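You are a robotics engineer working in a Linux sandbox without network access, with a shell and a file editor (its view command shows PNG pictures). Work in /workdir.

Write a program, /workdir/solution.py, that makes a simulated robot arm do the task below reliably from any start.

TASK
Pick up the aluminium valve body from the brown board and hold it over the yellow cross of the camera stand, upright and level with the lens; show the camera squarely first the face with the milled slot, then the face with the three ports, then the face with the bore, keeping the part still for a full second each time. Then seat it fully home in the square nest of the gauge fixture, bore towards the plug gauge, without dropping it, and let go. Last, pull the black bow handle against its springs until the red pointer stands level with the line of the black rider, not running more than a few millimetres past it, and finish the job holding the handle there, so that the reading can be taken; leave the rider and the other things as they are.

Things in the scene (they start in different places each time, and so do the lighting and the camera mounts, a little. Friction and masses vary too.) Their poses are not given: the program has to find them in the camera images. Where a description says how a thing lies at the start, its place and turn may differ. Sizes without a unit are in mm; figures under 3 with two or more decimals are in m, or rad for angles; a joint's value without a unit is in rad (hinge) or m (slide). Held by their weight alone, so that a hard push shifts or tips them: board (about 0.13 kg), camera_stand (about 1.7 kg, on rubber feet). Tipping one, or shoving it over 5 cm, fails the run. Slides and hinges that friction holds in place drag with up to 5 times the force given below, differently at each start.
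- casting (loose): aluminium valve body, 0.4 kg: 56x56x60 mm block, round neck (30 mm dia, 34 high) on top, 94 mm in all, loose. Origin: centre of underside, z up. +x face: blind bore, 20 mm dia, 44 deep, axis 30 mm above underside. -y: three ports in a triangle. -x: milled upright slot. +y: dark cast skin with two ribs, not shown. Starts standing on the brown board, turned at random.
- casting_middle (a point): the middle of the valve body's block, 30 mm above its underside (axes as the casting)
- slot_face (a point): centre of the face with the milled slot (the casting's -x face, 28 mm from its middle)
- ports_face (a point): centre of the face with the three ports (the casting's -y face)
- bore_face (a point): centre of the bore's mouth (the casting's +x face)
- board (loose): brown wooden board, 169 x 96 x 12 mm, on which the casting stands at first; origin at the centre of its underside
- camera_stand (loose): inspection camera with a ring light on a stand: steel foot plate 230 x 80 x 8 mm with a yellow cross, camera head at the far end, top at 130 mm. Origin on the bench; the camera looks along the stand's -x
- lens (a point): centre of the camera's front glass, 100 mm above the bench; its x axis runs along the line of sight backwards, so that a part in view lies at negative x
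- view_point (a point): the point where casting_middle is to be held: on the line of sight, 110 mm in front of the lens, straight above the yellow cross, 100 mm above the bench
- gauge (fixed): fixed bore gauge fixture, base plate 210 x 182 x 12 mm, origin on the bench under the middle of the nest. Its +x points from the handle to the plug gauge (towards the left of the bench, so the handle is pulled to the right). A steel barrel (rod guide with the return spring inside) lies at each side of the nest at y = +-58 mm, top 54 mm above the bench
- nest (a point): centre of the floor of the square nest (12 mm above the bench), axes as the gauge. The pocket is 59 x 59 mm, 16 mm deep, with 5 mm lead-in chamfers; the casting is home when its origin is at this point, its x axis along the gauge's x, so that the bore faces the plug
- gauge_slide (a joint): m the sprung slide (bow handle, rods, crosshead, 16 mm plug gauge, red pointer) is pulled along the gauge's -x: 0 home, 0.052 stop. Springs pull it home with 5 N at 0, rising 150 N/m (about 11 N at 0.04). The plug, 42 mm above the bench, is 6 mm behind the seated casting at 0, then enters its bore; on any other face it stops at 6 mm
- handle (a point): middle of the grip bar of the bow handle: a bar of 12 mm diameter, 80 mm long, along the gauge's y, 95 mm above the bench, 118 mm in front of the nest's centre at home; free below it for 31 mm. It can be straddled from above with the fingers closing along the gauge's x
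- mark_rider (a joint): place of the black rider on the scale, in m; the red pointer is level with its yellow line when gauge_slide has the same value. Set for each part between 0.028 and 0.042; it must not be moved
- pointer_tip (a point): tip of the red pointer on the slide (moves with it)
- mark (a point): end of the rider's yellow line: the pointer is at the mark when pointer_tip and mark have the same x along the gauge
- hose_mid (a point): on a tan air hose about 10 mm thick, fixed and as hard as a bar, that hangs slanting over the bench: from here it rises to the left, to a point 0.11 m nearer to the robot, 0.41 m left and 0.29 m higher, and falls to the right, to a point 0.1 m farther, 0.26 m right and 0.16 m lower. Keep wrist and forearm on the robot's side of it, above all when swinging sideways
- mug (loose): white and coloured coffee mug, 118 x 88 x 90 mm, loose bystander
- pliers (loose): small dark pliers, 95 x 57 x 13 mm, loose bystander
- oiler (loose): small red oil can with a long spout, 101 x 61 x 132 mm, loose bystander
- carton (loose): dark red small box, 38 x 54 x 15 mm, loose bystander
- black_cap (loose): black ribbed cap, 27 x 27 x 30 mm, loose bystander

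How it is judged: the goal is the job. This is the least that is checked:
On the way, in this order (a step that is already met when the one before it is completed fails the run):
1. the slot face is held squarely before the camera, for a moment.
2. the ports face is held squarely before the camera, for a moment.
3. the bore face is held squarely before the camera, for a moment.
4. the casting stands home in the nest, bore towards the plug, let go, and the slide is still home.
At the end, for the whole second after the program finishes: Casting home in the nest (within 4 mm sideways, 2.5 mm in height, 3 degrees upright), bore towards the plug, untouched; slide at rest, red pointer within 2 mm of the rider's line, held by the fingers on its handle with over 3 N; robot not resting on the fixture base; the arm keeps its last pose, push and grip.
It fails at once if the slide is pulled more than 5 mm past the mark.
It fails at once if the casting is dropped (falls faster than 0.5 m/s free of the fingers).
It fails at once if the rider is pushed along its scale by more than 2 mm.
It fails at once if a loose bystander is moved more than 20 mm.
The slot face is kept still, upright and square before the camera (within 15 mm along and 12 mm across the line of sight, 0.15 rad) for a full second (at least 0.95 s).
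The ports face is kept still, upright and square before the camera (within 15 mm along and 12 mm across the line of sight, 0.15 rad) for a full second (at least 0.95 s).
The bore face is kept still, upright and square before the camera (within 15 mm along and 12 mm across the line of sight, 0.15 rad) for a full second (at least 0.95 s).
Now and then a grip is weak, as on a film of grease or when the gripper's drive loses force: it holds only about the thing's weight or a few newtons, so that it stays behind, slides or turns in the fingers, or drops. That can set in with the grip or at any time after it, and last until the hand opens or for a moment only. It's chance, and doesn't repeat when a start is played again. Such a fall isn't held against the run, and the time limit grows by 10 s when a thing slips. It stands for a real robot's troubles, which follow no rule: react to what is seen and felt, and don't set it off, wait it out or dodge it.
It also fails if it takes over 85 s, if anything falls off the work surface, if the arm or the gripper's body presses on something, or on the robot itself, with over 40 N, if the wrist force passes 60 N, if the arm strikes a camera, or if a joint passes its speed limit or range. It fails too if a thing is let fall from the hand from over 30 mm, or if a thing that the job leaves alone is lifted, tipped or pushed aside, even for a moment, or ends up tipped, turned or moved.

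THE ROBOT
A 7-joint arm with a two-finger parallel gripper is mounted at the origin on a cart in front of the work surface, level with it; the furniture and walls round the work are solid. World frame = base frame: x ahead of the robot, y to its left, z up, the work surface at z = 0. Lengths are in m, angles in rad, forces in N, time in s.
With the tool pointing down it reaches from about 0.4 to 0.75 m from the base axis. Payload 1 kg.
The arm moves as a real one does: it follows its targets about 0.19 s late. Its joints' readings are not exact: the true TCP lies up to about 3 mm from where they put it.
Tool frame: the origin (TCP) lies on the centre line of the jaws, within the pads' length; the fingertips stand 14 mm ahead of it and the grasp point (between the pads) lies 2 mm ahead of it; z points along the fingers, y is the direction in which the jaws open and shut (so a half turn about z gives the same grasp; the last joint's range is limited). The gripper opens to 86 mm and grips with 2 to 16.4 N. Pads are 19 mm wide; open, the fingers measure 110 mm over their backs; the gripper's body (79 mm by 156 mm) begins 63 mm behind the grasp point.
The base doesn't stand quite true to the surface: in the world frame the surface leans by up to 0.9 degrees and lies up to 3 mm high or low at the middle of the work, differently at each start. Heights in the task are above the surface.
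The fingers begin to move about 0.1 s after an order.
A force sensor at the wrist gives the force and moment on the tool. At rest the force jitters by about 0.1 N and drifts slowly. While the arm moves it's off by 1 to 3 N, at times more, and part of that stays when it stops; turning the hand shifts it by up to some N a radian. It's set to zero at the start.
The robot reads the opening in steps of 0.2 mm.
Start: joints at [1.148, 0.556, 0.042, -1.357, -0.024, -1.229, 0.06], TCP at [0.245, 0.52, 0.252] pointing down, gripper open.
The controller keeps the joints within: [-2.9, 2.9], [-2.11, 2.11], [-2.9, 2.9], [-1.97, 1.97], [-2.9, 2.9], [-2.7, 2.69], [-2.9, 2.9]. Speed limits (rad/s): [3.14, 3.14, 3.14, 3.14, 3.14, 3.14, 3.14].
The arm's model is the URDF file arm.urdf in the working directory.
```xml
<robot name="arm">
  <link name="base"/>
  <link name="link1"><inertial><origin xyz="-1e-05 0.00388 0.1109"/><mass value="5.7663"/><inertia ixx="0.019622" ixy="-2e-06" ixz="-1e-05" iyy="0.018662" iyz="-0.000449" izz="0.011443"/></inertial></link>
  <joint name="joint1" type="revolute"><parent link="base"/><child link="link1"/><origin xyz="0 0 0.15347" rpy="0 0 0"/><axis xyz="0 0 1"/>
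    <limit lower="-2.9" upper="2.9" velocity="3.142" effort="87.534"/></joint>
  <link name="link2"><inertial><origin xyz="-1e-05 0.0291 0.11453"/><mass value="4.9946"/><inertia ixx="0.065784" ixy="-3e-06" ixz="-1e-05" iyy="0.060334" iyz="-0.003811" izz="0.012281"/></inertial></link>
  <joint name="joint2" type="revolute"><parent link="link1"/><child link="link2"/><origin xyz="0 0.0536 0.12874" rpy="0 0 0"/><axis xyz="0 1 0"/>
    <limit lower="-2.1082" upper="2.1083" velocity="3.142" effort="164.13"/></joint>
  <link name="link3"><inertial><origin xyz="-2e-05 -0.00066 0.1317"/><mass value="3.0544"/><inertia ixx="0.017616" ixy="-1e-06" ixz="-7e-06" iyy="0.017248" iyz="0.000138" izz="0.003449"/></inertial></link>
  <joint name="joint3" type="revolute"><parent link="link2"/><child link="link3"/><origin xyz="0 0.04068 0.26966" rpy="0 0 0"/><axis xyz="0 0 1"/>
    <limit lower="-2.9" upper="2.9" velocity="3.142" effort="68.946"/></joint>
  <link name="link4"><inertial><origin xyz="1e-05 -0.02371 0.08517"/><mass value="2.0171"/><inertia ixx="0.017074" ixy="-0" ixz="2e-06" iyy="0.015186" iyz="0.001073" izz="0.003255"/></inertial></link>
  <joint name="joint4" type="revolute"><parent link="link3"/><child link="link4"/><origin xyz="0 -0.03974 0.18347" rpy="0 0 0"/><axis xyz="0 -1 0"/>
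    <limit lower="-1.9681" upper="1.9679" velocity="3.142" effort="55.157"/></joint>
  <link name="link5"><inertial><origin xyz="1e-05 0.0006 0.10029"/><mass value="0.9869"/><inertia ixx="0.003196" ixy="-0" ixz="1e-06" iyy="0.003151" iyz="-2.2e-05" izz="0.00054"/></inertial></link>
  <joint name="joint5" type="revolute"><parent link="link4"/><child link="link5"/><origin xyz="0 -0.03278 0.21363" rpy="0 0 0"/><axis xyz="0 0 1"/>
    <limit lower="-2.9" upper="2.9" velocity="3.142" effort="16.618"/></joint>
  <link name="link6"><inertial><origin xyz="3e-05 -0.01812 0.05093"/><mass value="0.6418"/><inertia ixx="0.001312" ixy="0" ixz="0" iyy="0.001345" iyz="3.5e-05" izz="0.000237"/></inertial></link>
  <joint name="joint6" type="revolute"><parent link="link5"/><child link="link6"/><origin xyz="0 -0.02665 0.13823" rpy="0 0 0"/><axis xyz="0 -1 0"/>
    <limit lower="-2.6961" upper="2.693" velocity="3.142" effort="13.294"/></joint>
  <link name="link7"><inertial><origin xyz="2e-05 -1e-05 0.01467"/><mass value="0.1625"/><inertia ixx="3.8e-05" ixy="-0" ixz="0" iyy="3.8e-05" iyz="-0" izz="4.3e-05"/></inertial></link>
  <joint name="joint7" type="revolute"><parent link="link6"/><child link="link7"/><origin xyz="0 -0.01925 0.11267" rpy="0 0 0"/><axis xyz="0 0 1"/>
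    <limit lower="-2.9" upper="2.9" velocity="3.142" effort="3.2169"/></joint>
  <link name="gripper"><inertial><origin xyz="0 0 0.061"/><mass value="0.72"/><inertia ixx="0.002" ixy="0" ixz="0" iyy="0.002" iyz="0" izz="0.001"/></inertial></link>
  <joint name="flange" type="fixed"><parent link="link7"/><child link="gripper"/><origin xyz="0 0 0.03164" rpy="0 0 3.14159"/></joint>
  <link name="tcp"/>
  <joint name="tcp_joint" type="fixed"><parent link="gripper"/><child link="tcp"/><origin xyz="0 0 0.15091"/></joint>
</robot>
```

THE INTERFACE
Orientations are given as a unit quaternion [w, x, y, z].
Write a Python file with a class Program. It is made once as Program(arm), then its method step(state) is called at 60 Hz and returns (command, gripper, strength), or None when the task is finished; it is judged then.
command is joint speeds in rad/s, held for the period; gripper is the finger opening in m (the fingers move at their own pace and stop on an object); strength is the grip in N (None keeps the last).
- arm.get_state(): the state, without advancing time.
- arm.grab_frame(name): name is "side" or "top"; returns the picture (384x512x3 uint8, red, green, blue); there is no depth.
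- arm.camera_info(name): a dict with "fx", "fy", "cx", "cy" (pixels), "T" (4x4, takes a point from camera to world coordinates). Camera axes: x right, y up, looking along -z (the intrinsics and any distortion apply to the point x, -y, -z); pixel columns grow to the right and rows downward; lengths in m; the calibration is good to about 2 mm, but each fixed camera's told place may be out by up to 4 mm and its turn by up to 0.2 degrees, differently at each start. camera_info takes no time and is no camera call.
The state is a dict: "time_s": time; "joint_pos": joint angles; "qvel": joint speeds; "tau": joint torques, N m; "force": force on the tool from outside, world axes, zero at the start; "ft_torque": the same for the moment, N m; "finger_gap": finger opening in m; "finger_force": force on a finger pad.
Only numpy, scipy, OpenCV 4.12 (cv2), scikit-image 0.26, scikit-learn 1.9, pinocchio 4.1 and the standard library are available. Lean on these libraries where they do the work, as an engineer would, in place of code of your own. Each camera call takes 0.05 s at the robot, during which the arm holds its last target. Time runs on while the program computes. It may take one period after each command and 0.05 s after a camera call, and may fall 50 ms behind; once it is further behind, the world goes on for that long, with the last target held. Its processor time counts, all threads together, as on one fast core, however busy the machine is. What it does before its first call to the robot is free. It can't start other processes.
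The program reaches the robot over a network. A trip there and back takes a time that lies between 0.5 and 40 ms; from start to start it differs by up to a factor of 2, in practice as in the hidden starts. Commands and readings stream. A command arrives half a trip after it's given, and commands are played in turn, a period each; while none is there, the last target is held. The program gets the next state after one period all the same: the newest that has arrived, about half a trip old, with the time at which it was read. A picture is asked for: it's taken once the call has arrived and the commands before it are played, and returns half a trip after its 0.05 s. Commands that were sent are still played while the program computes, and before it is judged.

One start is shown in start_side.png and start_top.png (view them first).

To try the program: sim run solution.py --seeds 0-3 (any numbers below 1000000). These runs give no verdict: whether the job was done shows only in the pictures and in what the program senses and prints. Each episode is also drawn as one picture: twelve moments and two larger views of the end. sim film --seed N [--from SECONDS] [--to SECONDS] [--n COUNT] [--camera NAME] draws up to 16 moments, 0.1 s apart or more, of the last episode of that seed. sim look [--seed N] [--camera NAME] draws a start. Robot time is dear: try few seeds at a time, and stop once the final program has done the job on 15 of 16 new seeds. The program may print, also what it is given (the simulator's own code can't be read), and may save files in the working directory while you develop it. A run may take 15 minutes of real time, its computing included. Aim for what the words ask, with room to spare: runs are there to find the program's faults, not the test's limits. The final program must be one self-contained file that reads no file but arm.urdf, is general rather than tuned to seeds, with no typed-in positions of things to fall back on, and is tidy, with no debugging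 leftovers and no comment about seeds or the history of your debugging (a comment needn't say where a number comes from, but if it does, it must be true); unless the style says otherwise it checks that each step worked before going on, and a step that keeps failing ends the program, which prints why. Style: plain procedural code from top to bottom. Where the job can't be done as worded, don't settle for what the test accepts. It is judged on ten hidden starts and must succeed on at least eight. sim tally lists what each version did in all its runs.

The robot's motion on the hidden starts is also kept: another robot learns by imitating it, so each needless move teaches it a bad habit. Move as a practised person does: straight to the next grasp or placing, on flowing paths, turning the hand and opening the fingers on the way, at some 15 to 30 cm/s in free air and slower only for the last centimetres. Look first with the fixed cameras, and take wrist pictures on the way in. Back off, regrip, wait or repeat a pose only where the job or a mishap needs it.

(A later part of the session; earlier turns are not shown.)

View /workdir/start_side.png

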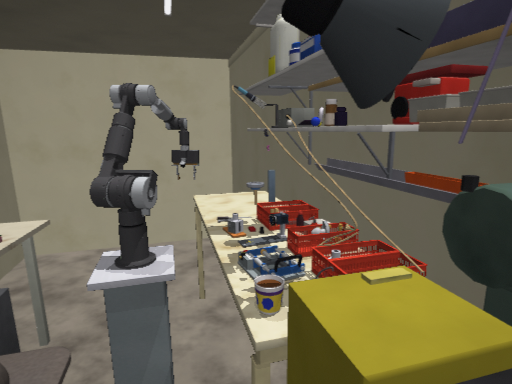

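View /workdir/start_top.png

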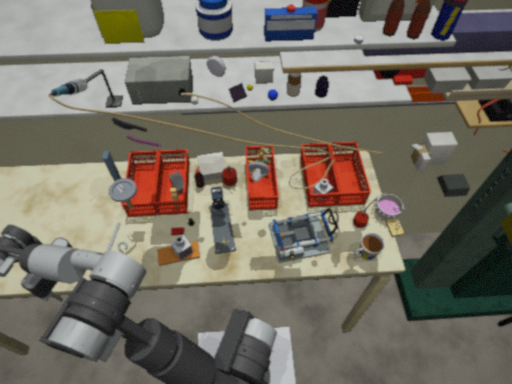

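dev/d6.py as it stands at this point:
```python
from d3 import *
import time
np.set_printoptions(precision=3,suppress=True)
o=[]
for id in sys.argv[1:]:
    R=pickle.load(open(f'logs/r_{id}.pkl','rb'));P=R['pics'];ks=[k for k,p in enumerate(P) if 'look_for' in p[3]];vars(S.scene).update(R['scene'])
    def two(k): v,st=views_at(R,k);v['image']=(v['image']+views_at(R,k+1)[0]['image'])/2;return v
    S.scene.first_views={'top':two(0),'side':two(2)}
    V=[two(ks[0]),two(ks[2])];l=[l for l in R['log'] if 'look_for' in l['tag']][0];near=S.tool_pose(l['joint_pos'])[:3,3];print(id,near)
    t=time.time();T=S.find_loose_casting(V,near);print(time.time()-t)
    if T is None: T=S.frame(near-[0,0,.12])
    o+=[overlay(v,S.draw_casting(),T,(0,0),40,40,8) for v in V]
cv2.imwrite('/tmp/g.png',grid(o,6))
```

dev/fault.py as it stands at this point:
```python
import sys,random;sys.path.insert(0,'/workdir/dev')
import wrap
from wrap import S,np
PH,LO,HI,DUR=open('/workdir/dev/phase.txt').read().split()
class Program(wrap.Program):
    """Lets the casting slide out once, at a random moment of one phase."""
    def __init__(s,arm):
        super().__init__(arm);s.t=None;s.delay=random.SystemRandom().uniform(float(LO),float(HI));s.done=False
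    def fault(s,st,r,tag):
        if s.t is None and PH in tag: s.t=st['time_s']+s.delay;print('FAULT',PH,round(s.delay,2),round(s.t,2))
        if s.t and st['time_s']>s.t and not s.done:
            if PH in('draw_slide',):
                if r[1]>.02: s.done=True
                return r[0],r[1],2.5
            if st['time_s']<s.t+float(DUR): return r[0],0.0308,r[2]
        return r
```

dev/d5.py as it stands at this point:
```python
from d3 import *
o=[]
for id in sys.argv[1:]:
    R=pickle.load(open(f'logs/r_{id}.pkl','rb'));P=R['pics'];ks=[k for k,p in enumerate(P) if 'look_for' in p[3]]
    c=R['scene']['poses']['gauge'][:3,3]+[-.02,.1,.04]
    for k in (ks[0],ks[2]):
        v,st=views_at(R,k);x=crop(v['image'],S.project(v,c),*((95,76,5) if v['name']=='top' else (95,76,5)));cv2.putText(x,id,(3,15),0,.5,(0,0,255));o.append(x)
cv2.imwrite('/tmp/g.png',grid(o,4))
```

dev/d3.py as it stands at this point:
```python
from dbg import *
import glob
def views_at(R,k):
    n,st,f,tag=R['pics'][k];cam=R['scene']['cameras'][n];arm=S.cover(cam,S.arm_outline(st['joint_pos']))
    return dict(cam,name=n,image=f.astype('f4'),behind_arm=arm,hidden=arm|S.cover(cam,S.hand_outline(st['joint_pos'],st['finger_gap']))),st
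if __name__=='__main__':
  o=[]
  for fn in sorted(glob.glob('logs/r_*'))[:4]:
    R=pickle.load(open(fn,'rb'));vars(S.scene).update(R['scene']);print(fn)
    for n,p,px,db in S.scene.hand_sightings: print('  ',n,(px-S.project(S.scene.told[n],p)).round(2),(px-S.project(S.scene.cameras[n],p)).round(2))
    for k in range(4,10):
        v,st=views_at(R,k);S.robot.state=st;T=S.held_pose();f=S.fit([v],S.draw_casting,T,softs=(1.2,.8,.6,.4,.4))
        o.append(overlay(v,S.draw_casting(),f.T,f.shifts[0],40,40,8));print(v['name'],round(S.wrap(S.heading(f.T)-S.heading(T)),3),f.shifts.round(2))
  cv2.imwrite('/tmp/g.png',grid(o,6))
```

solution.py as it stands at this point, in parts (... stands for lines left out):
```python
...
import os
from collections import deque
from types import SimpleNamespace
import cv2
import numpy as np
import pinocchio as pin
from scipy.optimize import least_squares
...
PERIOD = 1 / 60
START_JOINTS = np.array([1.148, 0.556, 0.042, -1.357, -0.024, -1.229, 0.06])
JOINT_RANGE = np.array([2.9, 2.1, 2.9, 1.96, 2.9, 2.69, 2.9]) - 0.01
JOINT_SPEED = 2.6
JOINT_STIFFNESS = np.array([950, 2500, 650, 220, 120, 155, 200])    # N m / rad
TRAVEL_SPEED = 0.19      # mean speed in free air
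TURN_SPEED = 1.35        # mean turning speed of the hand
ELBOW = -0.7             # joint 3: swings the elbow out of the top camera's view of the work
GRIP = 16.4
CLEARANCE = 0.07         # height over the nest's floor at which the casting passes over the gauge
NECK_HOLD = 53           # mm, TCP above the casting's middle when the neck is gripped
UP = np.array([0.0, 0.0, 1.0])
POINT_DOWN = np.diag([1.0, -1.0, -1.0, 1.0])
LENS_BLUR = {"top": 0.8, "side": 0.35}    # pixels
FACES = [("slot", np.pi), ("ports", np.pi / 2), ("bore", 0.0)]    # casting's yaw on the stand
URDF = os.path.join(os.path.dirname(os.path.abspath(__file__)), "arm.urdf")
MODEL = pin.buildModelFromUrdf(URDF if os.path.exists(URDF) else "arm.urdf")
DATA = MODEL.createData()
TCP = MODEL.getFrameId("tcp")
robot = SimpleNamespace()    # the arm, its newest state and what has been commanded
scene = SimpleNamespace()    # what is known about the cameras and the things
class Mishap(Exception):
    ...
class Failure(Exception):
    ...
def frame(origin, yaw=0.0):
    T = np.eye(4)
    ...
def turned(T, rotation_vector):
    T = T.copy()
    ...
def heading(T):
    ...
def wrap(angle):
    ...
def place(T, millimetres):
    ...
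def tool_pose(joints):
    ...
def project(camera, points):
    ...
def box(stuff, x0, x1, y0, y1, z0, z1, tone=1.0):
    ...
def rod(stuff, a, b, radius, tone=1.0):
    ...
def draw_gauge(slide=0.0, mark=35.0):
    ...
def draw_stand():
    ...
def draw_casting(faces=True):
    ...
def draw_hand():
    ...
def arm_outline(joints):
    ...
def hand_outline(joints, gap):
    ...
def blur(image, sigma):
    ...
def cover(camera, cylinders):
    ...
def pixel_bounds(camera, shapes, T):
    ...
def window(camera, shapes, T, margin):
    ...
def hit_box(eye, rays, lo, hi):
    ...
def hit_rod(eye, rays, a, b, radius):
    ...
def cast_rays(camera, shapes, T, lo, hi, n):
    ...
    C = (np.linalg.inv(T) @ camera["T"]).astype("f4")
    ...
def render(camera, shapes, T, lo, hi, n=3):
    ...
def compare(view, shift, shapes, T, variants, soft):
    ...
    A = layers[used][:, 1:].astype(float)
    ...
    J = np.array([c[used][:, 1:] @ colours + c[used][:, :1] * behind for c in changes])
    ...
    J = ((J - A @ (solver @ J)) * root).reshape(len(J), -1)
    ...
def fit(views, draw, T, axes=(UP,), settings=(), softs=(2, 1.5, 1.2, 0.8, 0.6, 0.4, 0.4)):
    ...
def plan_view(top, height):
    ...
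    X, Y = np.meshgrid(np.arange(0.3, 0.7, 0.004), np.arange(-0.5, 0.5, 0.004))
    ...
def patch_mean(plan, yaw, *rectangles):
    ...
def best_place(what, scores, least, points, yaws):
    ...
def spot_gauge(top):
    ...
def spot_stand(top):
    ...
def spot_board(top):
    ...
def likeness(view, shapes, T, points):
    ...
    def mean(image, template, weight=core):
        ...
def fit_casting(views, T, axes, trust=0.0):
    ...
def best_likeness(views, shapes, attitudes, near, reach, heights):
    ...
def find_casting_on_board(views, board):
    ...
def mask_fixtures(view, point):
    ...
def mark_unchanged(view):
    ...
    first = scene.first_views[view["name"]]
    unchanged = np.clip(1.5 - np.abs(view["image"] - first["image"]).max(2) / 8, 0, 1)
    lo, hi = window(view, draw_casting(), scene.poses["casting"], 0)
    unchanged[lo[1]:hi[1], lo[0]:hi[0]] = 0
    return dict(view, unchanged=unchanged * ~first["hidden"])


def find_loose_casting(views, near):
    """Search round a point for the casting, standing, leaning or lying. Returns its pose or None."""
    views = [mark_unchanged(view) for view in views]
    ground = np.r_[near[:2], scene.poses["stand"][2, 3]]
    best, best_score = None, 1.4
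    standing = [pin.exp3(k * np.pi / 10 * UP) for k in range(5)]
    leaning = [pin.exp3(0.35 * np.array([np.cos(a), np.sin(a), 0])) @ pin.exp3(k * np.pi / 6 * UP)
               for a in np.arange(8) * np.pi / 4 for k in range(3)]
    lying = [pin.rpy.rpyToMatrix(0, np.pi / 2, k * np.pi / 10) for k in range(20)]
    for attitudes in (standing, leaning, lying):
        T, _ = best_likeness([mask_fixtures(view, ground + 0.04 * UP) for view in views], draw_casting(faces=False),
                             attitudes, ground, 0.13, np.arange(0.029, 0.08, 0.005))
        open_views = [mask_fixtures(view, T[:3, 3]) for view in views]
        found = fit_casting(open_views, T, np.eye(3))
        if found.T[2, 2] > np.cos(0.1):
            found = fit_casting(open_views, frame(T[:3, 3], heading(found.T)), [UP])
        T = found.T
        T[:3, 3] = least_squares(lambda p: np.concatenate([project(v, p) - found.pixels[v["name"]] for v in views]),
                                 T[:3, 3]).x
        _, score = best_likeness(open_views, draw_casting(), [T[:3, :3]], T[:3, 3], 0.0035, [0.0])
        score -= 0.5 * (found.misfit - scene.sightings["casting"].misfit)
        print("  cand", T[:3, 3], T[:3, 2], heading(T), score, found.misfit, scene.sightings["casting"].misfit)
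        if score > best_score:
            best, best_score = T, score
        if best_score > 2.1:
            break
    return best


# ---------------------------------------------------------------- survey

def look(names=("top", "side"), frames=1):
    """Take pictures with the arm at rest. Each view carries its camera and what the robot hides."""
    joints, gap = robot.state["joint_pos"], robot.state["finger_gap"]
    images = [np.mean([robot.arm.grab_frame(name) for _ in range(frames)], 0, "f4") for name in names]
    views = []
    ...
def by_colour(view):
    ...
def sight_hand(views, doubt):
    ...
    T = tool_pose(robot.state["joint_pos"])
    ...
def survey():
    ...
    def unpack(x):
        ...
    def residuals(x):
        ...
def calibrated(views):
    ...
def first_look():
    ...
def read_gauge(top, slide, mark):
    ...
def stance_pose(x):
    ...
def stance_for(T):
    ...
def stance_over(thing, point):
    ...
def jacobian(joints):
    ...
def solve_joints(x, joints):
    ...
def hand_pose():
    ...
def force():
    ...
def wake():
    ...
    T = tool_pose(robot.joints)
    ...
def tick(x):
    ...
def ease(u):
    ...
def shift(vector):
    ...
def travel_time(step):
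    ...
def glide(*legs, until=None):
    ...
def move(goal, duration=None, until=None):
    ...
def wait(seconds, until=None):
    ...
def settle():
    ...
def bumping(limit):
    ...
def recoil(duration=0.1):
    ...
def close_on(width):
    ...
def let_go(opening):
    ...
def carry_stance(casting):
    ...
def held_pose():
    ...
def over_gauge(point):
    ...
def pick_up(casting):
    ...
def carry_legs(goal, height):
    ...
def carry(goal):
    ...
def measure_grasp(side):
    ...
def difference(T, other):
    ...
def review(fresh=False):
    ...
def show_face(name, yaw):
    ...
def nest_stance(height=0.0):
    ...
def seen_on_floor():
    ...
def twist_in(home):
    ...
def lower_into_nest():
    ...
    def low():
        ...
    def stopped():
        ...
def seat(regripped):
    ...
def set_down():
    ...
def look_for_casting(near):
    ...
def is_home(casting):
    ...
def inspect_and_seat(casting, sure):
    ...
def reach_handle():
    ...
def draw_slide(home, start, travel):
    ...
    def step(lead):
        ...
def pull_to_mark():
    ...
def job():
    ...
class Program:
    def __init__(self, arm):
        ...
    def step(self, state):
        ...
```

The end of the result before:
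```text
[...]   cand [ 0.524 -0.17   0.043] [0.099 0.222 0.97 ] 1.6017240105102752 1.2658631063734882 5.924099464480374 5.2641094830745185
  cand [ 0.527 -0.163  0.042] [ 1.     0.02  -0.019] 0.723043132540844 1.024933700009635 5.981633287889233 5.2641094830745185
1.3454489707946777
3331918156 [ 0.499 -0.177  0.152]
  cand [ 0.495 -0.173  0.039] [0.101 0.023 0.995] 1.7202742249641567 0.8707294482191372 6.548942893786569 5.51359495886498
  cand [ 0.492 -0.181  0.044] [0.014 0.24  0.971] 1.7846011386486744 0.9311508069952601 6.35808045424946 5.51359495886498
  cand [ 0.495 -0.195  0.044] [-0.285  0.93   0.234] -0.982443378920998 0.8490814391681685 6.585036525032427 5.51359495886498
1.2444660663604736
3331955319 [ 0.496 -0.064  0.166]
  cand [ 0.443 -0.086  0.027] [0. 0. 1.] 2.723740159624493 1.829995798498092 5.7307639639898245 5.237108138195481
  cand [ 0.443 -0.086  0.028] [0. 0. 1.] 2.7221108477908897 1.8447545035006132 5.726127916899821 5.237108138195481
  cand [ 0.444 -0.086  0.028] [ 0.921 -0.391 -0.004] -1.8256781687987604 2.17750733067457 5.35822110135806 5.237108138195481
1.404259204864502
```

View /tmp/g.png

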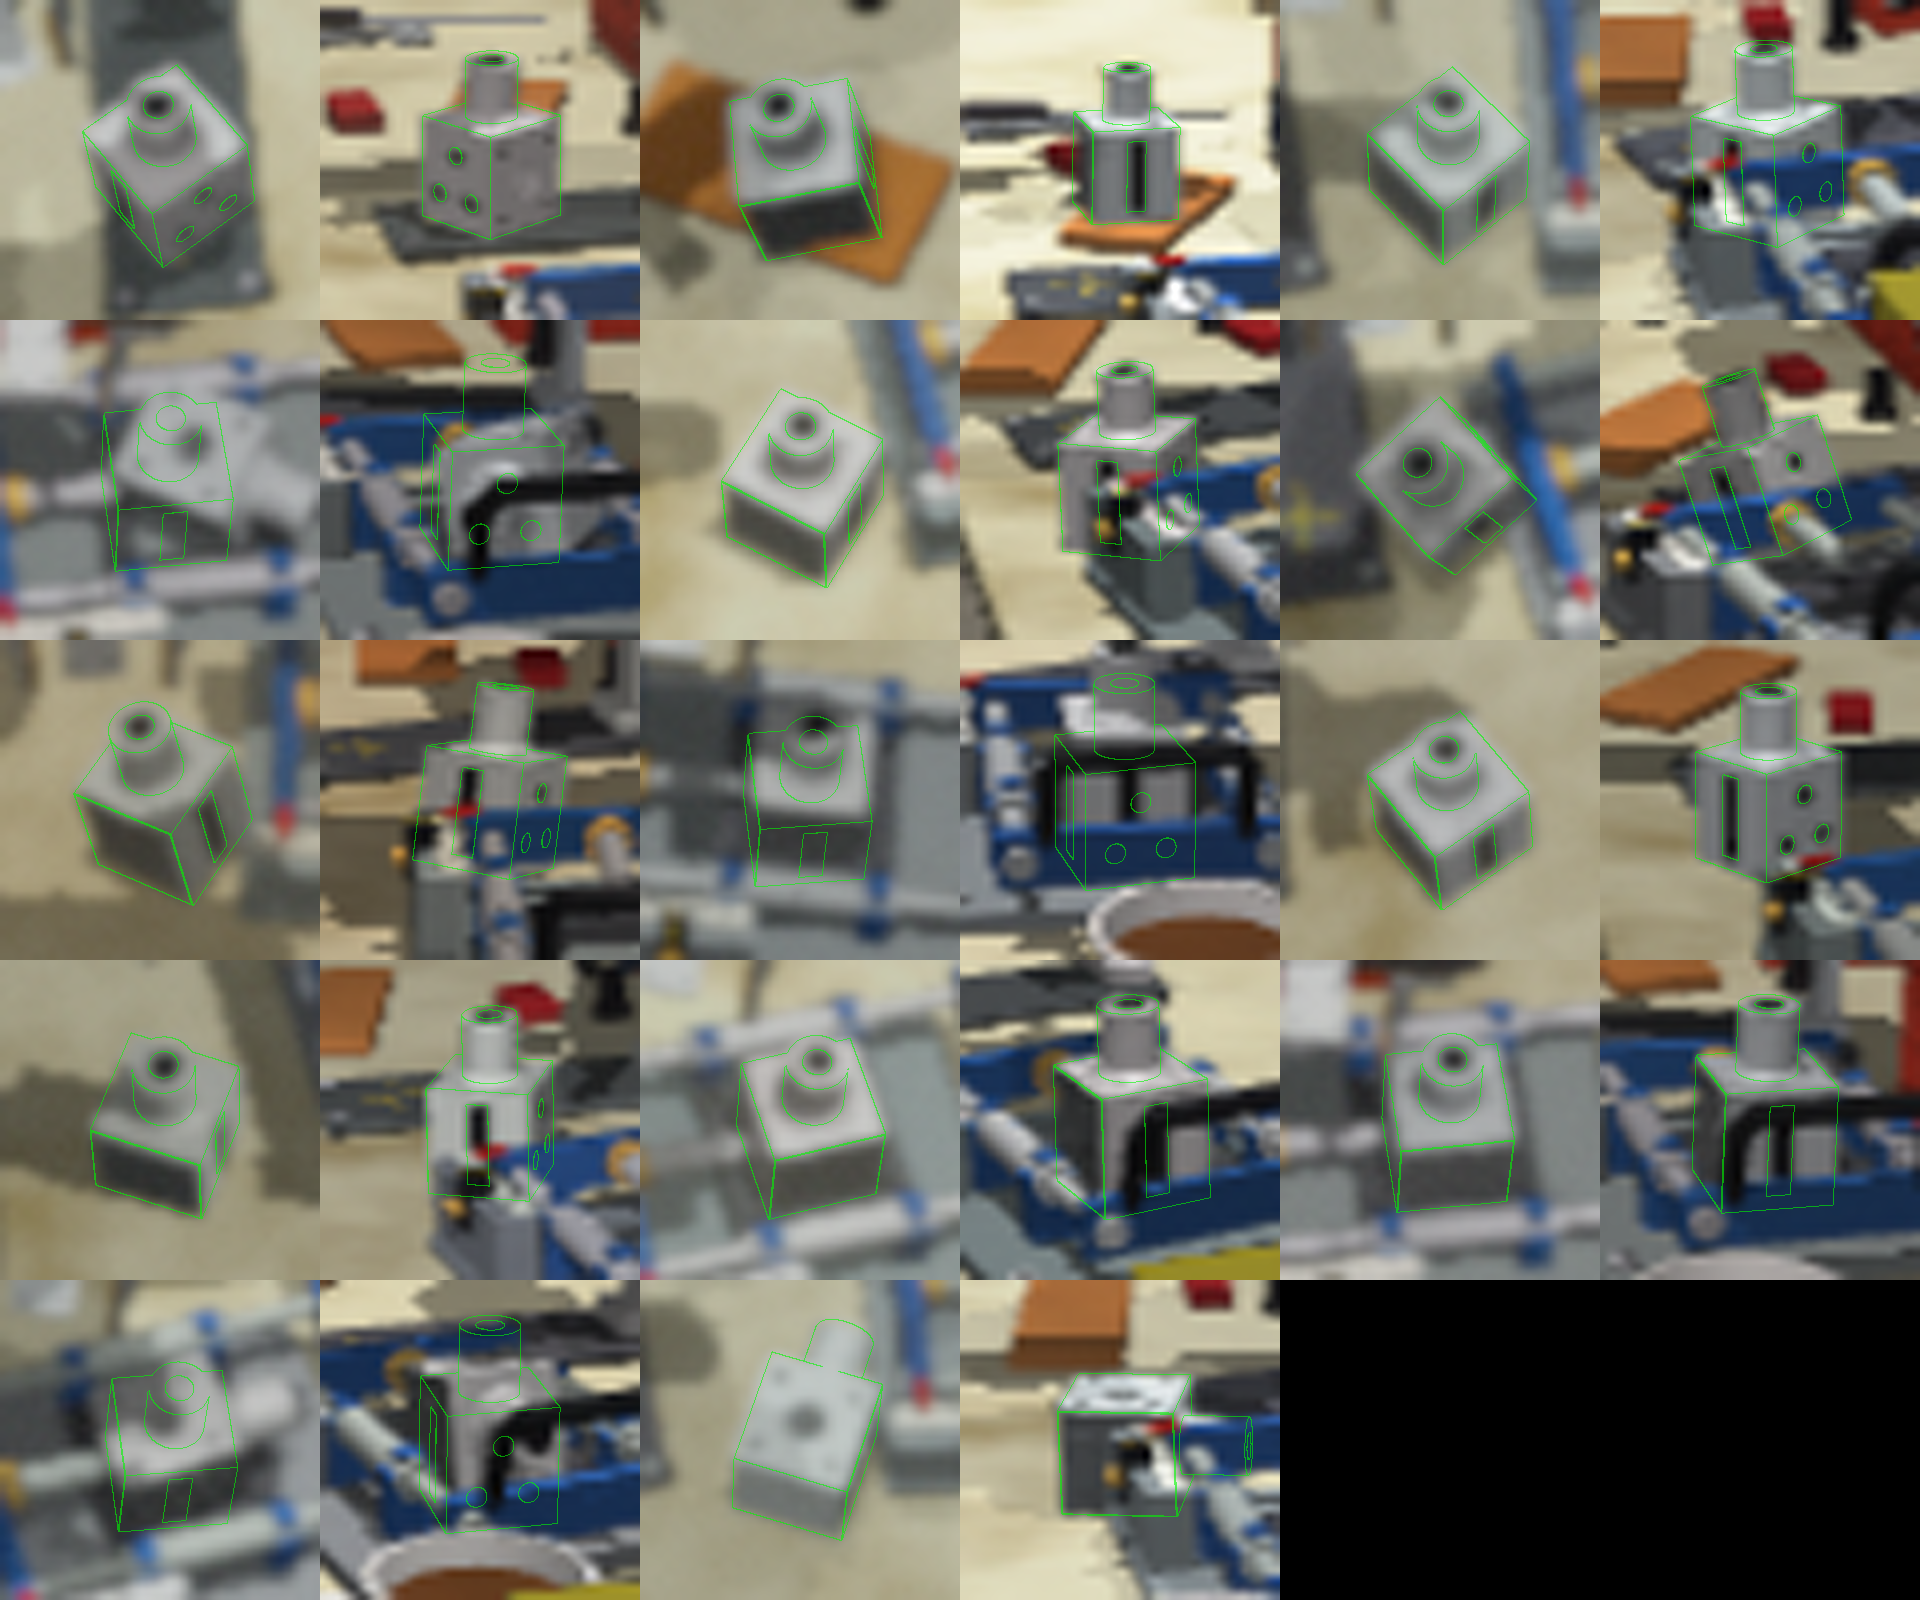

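```bash
cd /workdir && export OMP_NUM_THREADS=1 OPENBLAS_NUM_THREADS=1 && python - <<'E'
s=open('solution.py').read()
a=s.index("def find_loose_casting");b=s.index("# ---------------------------------------------------------------- survey")
s=s[:a]+'''def triangulate(views, pixels, guess):
    return least_squares(lambda p: np.concatenate([project(v, p) - pixels[v["name"]] for v in views]), guess).x


def find_loose_casting(views, near):
    """Search round a point for the casting, standing, leaning or lying. Returns its pose or None."""
    views = [mark_unchanged(view) for view in views]
    ground, heights = np.r_[near[:2], scene.poses["stand"][2, 3]], np.arange(0.029, 0.08, 0.005)
    rough_views = [mask_fixtures(view, ground + 0.04 * UP) for view in views]
    standing = [pin.exp3(k * np.pi / 10 * UP) for k in range(5)]
    leaning = [pin.exp3(0.35 * np.array([np.cos(a), np.sin(a), 0])) @ pin.exp3(k * np.pi / 6 * UP)
               for a in np.arange(8) * np.pi / 4 for k in range(3)]
    lying = [pin.rpy.rpyToMatrix(0, np.pi / 2, k * np.pi / 10) for k in range(20)]
    best, to_beat = None, 1.2
    for attitudes, axes in ((standing, [UP]), (leaning, np.eye(3)), (lying, np.eye(3))):
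        T, _ = best_likeness(rough_views, draw_casting(faces=False), attitudes, ground, 0.13, heights)
        open_views = [mask_fixtures(view, T[:3, 3]) for view in views]
        found = fit_casting(open_views, T, axes)
        T = found.T
        T[:3, 3] = triangulate(views, found.pixels, T[:3, 3])
        _, score = best_likeness(open_views, draw_casting(), [T[:3, :3]], T[:3, 3], 0.0035, [0.0])
        score -= 0.5 * (found.misfit - scene.sightings["casting"].misfit)
        print("  cand", T[:3, 3], T[:3, 2], heading(T), score)
        if score > to_beat:
            best, to_beat = T, score + 0.05
        if to_beat > 2.1:
            break
    return best


'''+s[b:]
open('solution.py','w').write(s)
E
python dev/d6.py $(cat /tmp/ids) | cut -c1-110;  echo "seat/lower_into_nest 0.3 1.8 0.06" > dev/phase.txt;  sim run dev/fault.py --seeds 27-29 | grep -v  -e '^    \(slot\|ports\|bore\)'
```

```text
1688495564 [0.458 0.063 0.155]
  cand [0.473 0.065 0.04 ] [0. 0. 1.] -1.03008798225908 1.986529548943155
  cand [0.472 0.065 0.04 ] [0.027 0.003 1.   ] -1.0199948773957228 1.9690451358832228
  cand [0.474 0.064 0.041] [ 0.676  0.737 -0.012] -0.5660582059143868 1.2896789573265495
1.1689448356628418
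1932317024 [0.481 0.224 0.124]
  cand [0.478 0.223 0.044] [0. 0. 1.] 1.6122477176457826 2.7348333312288116
0.2003486156463623
2092894862 [ 0.5   -0.092  0.166]
  cand [ 0.489 -0.084  0.029] [0. 0. 1.] 0.6347274561422513 2.1192535548090006
0.20709586143493652
2092897615 [ 0.521 -0.149  0.165]
  cand [ 0.538 -0.161  0.022] [0. 0. 1.] 1.161347867989884 0.9919510898718498
  cand [ 0.535 -0.158  0.041] [-0.337 -0.137  0.932] 1.1526762510640374 0.7790496397989193
  cand [ 0.52  -0.171  0.047] [ 0.999 -0.051  0.009] -1.6892071466980283 0.8209015536960083
1.1403567790985107
2092919691 [ 0.457 -0.056  0.16 ]
  cand [ 0.416 -0.038  0.027] [0. 0. 1.] 0.9779810430910811 2.1901815111478378
0.19769668579101562
2092933074 [ 0.488 -0.073  0.17 ]
  cand [ 0.41  -0.104  0.024] [0. 0. 1.] 1.7210515816763055 0.6459267974979475
  cand [ 0.476 -0.036  0.041] [-0.27   0.243  0.932] 0.6114156037545624 1.8375484809392733
  cand [ 0.408 -0.109  0.026] [ 0.038 -0.993 -0.109] -3.0948335965010494 0.6760266779132937
1.1481597423553467
2137264836 [ 0.459 -0.128  0.16 ]
  cand [ 0.468 -0.08   0.031] [0. 0. 1.] -1.710854880870496 1.1861785287968742
  cand [ 0.458 -0.089  0.035] [0.171 0.156 0.973] 0.8840429290748225 2.0422256458678403
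  cand [ 0.459 -0.09   0.036] [ 0.619  0.735 -0.278] 0.7096482111290291 1.220363830286482
1.1848313808441162
2146109017 [ 0.501 -0.171  0.142]
  cand [ 0.499 -0.172  0.041] [0. 0. 1.] 1.3873808233082483 1.3567344486890134
  cand [ 0.49  -0.179  0.043] [0.253 0.18  0.951] -1.8974036421795335 0.8265829798891113
  cand [ 0.497 -0.181  0.04 ] [ 0.186  0.966 -0.181] 1.3607388258602438 1.016673133066015
1.187934398651123
2151898096 [ 0.463 -0.037  0.166]
  cand [0.435 0.002 0.029] [0. 0. 1.] 0.5522554241841745 2.680556967009028
0.21666812896728516
2155499296 [ 0.472 -0.131  0.168]
  cand [ 0.454 -0.031  0.031] [0. 0. 1.] 1.0850680219543167 2.0737246994440106
0.21201872825622559
3331875081 [ 0.494 -0.195  0.118]
  cand [ 0.497 -0.195  0.037] [0. 0. 1.] 1.7427443141994705 1.589704370777068
  cand [ 0.498 -0.185  0.04 ] [-0.028 -0.217  0.976] 1.7865774207890825 1.2662104163298338
  cand [ 0.499 -0.195  0.039] [ 0.99   0.138 -0.   ] -1.449710855031287 1.0521760116053818
1.2347207069396973
3331884440 [ 0.523 -0.161  0.121]
  cand [ 0.527 -0.162  0.041] [0. 0. 1.] 1.572756966278727 1.555036219242833
  cand [ 0.524 -0.17   0.043] [0.099 0.222 0.97 ] 1.6017240105102752 1.2658631063734882
  cand [ 0.527 -0.163  0.042] [ 1.     0.02  -0.019] 0.723043132540844 1.024933700009635
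1.1757571697235107
3331918156 [ 0.499 -0.177  0.152]
  cand [ 0.497 -0.171  0.039] [0. 0. 1.] 1.7092641347091133 0.8096706501109878
  cand [ 0.492 -0.181  0.044] [0.014 0.24  0.971] 1.7846011386486744 0.9311508069952601
  cand [ 0.495 -0.195  0.044] [-0.285  0.93   0.234] -0.982443378920998 0.8490814391681685
1.1895511150360107
3331955319 [ 0.496 -0.064  0.166]
  cand [ 0.443 -0.086  0.027] [0. 0. 1.] 2.723972552643928 1.8362864303463553
  cand [ 0.443 -0.085  0.027] [-0.02  -0.016  1.   ] 2.727878219994343 1.83754569478082
  cand [ 0.444 -0.086  0.028] [ 0.921 -0.391 -0.004] -1.8256781687987604 2.17750733067457
1.1696507930755615
seed 27: ran (29.94 s, 1.39 s of it while the program computed)
  peaks (forces smoothed over 0.04 s; joint_speed as a share of its limit): {'wrist_N': 12.03, 'joint_speed': 0.82}
  printed:
    log 3506307788
      grasp [-0.0101  0.     -0.3586] [-0.0001  0.      0.0595] [5.22 5.54 5.75 5.94]
      grasp [-0.0212  0.     -0.0807] [0.0001 0.0003 0.053 ] [5.3  5.57 5.73 6.03]
      grasp [-1.6652  0.     -1.6746] [-0.0003  0.0177 -0.006 ] [5.6  6.   6.03 6.08]
      grasp [-0.5482  0.      0.2043] [-0.0002  0.0086 -0.0168] [5.61 5.99 5.94 6.  ]
      grasp [0.1138 0.     4.0896] [ 0.     -0.     -0.0042] [5.33 5.84 6.07 5.57]
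      grasp [ 0.0557  0.     -0.2341] [ 0.     -0.      0.0011] [5.39 5.9  6.07 5.66]
    FAULT seat/lower_into_nest 0.47 12.67
    At 12.9 s the grip gave way; looking for the casting.
      cand [0.4307 0.0306 0.032 ] [0. 0. 1.] 1.0728307058922932 2.6042319295879057
      grasp [-0.3687  0.      1.1189] [0.0004 0.0014 0.0467] [6.19 6.55 6.54 6.62]
    seat True [ 0.0006 -0.0007 -0.0021] [ 1.4048  1.1017 -0.6708] -4.742792458933582
    mark 0.038499053959473464 drawn 0.03907909441012234 seen -0.0008417033184010379 [-0.5208 11.0781  4.5937]
    END t=27.3 drift [-0.0074  0.0402  0.014 ] left -0.72 gap 0.011596 16.405020654201508
seed 28: ran (22.5 s, 3.54 s of it while the program computed)
  peaks (forces smoothed over 0.04 s; joint_speed as a share of its limit): {'wrist_N': 6.0, 'joint_speed': 0.74}
  printed:
    log 3506352087
      grasp [ 0.5235  0.     -1.5031] [ 0.      0.     -0.0057] [5.54 5.89 6.06 6.19]
      grasp [ 0.4039  0.     -0.757 ] [ 0.     -0.     -0.0052] [5.46 5.79 6.   6.08]
      grasp [2.6802 0.     0.5618] [-0.0003  0.0172  0.0113] [5.52 5.9  5.91 6.01]
      grasp [0.1982 0.     0.4632] [-0.0002  0.0222 -0.0144] [5.74 6.16 6.06 6.12]
      grasp [0.0074 0.     0.4267] [ 0.0001 -0.     -0.0316] [5.54 6.12 6.08 5.8 ]
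      grasp [0.2757 0.     0.167 ] [ 0.     -0.      0.0195] [5.42 6.07 6.   5.81]
    FAULT seat/lower_into_nest 1.3 13.98
    At 14.2 s the grip gave way; looking for the casting.
      cand [ 0.5022 -0.2299  0.0365] [0. 0. 1.] 1.5554791671605595 0.9297919317552501
      cand [ 0.5005 -0.2314  0.0425] [-0.0359  0.1979  0.9796] 1.528105782421215 0.8166095792225505
      cand [ 0.5049 -0.2221  0.0366] [ 0.9955 -0.0931 -0.0177] -1.2001190511441138 1.003398151847505
      cand [ 0.5033 -0.2316  0.0335] [0. 0. 1.] 3.083734118884081 0.6991017116917435
      cand [ 0.5005 -0.2306  0.0423] [-0.0303  0.1635  0.9861] 1.525934720032086 0.844542836196406
      cand [ 0.5008 -0.2234  0.0384] [ 0.9957 -0.0259 -0.0895] -1.5986079062824385 0.9411719035272599
    Stopped: the casting is lost from sight.
    END t=19.8 drift [ 0.3185  0.6486 -0.0839] left 1.94 gap 0.055973 0.0
seed 29: ran (30.4 s, 2.19 s of it while the program computed)
  peaks (forces smoothed over 0.04 s; joint_speed as a share of its limit): {'wrist_N': 11.72, 'joint_speed': 0.73}
  printed:
    log 3506497551
      grasp [3.0155 0.     1.7223] [-0.     -0.      0.0481] [5.59 5.78 6.26 6.36]
      grasp [2.897  0.     0.7132] [0.     0.     0.0121] [5.5  5.76 6.21 6.38]
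      grasp [-9.2368  0.      3.2234] [-0.0009  0.0157  0.0247] [5.18 6.19 5.83 6.07]
      grasp [-3.5378  0.     -0.3891] [ 0.0001  0.0315 -0.0102] [5.01 5.86 5.44 5.5 ]
      grasp [-1.7623  0.      2.6546] [ 0.     -0.     -0.0081] [5.25 6.09 5.78 5.6 ]
      grasp [-1.5654  0.      2.0211] [-0.0001 -0.0002  0.0358] [5.33 6.28 5.86 5.65]
    FAULT seat/lower_into_nest 0.77 13.87
    At 14.1 s the grip gave way; looking for the casting.
      cand [ 0.455  -0.0568  0.082 ] [0. 0. 1.] 1.1539275909684859 1.8574092196463203
      cand [ 0.4732 -0.0602  0.0249] [0.1374 0.0016 0.9905] 2.7451927145813375 0.9967075214336396
      cand [ 0.4565 -0.0579  0.0826] [0.4011 0.916  0.003 ] 2.763793114697478 1.365357758821394
      grasp [ 2.6863  0.     -0.3748] [0.0017 0.0988 0.0521] [5.54 6.36 6.22 6.3 ]
    seat True [-0.0013  0.0003  0.0016] [-2.7595 -0.6068 -0.312 ] -5.487717127160195
    mark 0.038785078066597124 drawn 0.03932422167653663 seen 0.0006900397440703045 [2.4123 9.9504 3.1987]
    END t=27.7 drift [-0.0335 -0.0084 -0.0351] left 0.55 gap 0.011596 16.39548048377037
seed 27 drawn, picture: /workdir/pics/film_103_27.png
seed 28 drawn, picture: /workdir/pics/film_103_28.png
seed 29 drawn, picture: /workdir/pics/film_103_29.png
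3 run
```

```bash
cd /workdir && export OMP_NUM_THREADS=1 OPENBLAS_NUM_THREADS=1 && python dev/d5.py 3506352087 3506497551 && cp /tmp/g.png /tmp/g1.png && cat > dev/d8.py <<'E'
from d3 import *
np.set_printoptions(precision=2,suppress=True,linewidth=200)
R=pickle.load(open(f'logs/r_{sys.argv[1]}.pkl','rb'));vars(S.scene).update(R['scene']);o=[]
for n,p,px,db in S.scene.hand_sightings: print('  ',n,(px-S.project(S.scene.told[n],p)).round(2),(px-S.project(S.scene.cameras[n],p)).round(2),db)
for t,f in S.scene.sightings.items(): print(t,[f.pixels[n]-S.project(S.scene.cameras[n],S.scene.poses[t][:3,3]) for n in f.pixels],1e3*S.scene.poses[t][:3,3],f.misfit)
l=[l for l in R['log'] if 'close_on/wait' in l['tag']][0];print('gripped at',1e3*S.tool_pose(l['joint_pos'])[:3,3],l['x'][3])
G=np.linalg.inv(S.stance_pose(l['x']))@S.frame(l['x'][:3]-[0,0,.053],S.heading(S.scene.poses['casting']))
for k in (0,2):
    v,st=views_at(R,k);o.append(overlay(v,S.draw_casting(),S.scene.poses['casting'],(0,0),60,60,6))
for k,p in enumerate(R['pics']):
    if 'show_face' in p[3]+'show_face' and 4<=k<13 and p[0]=='side' :
        v,st=views_at(R,k);T=S.tool_pose(st['joint_pos']);sh=S.draw_hand()+[S.box('c',-28,28,-28,28,23,83)]
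        o.append(overlay(v,sh,T,(0,0),80,80,4,c=S.place(T,(0,0,-30))));o[-1]=cv2.resize(o[-1],(360,360))
cv2.imwrite('/tmp/g.png',grid(o,4))
E
python dev/d8.py 3506497551
```

View /tmp/g1.png

View /tmp/g.png

```text
   top [-0.7   0.67] [-0.04 -0.31] [0.5 0.5]
   side [ 0.34 -0.41] [ 0.1  -0.35] [0.5 0.5]
   side [ 0.58 -0.54] [ 0.23 -0.18] [0.25 0.25]
   top [-0.06  0.68] [ 0.4 -0. ] [0.25 0.25]
   side [ 0.6 -0.5] [ 0.25 -0.14] [0.25 0.25]
   top [-0.43  0.47] [ 0.02 -0.2 ] [0.25 0.25]
   side [ 0.42 -0.37] [ 0.07 -0.01] [0.25 0.25]
   top [-0.68  0.88] [-0.23  0.2 ] [0.25 0.26]
   top [-0.55  0.66] [-0.11  0.03] [0.25 0.25]
   side [ 0.11 -0.22] [-0.21  0.23] [0.25 0.26]
   side [ 0.34 -0.71] [-0.03 -0.08] [0.25 0.25]
   top [-0.59  0.74] [-0.17  0.19] [0.25 0.25]
gauge [array([-0.04,  0.99]), array([-1.53, -0.17])] [ 534.08 -164.87    0.32] 4.567780247688853
stand [array([-0.12,  0.13]), array([0.42, 0.15])] [424.55 103.17  -1.19] 5.285814895588768
casting [array([-0.44,  0.12]), array([0.35, 0.09])] [464.99 231.74  40.2 ] 5.150085572963015
gripped at [460.7  233.18  95.53] -0.631397523717085
```

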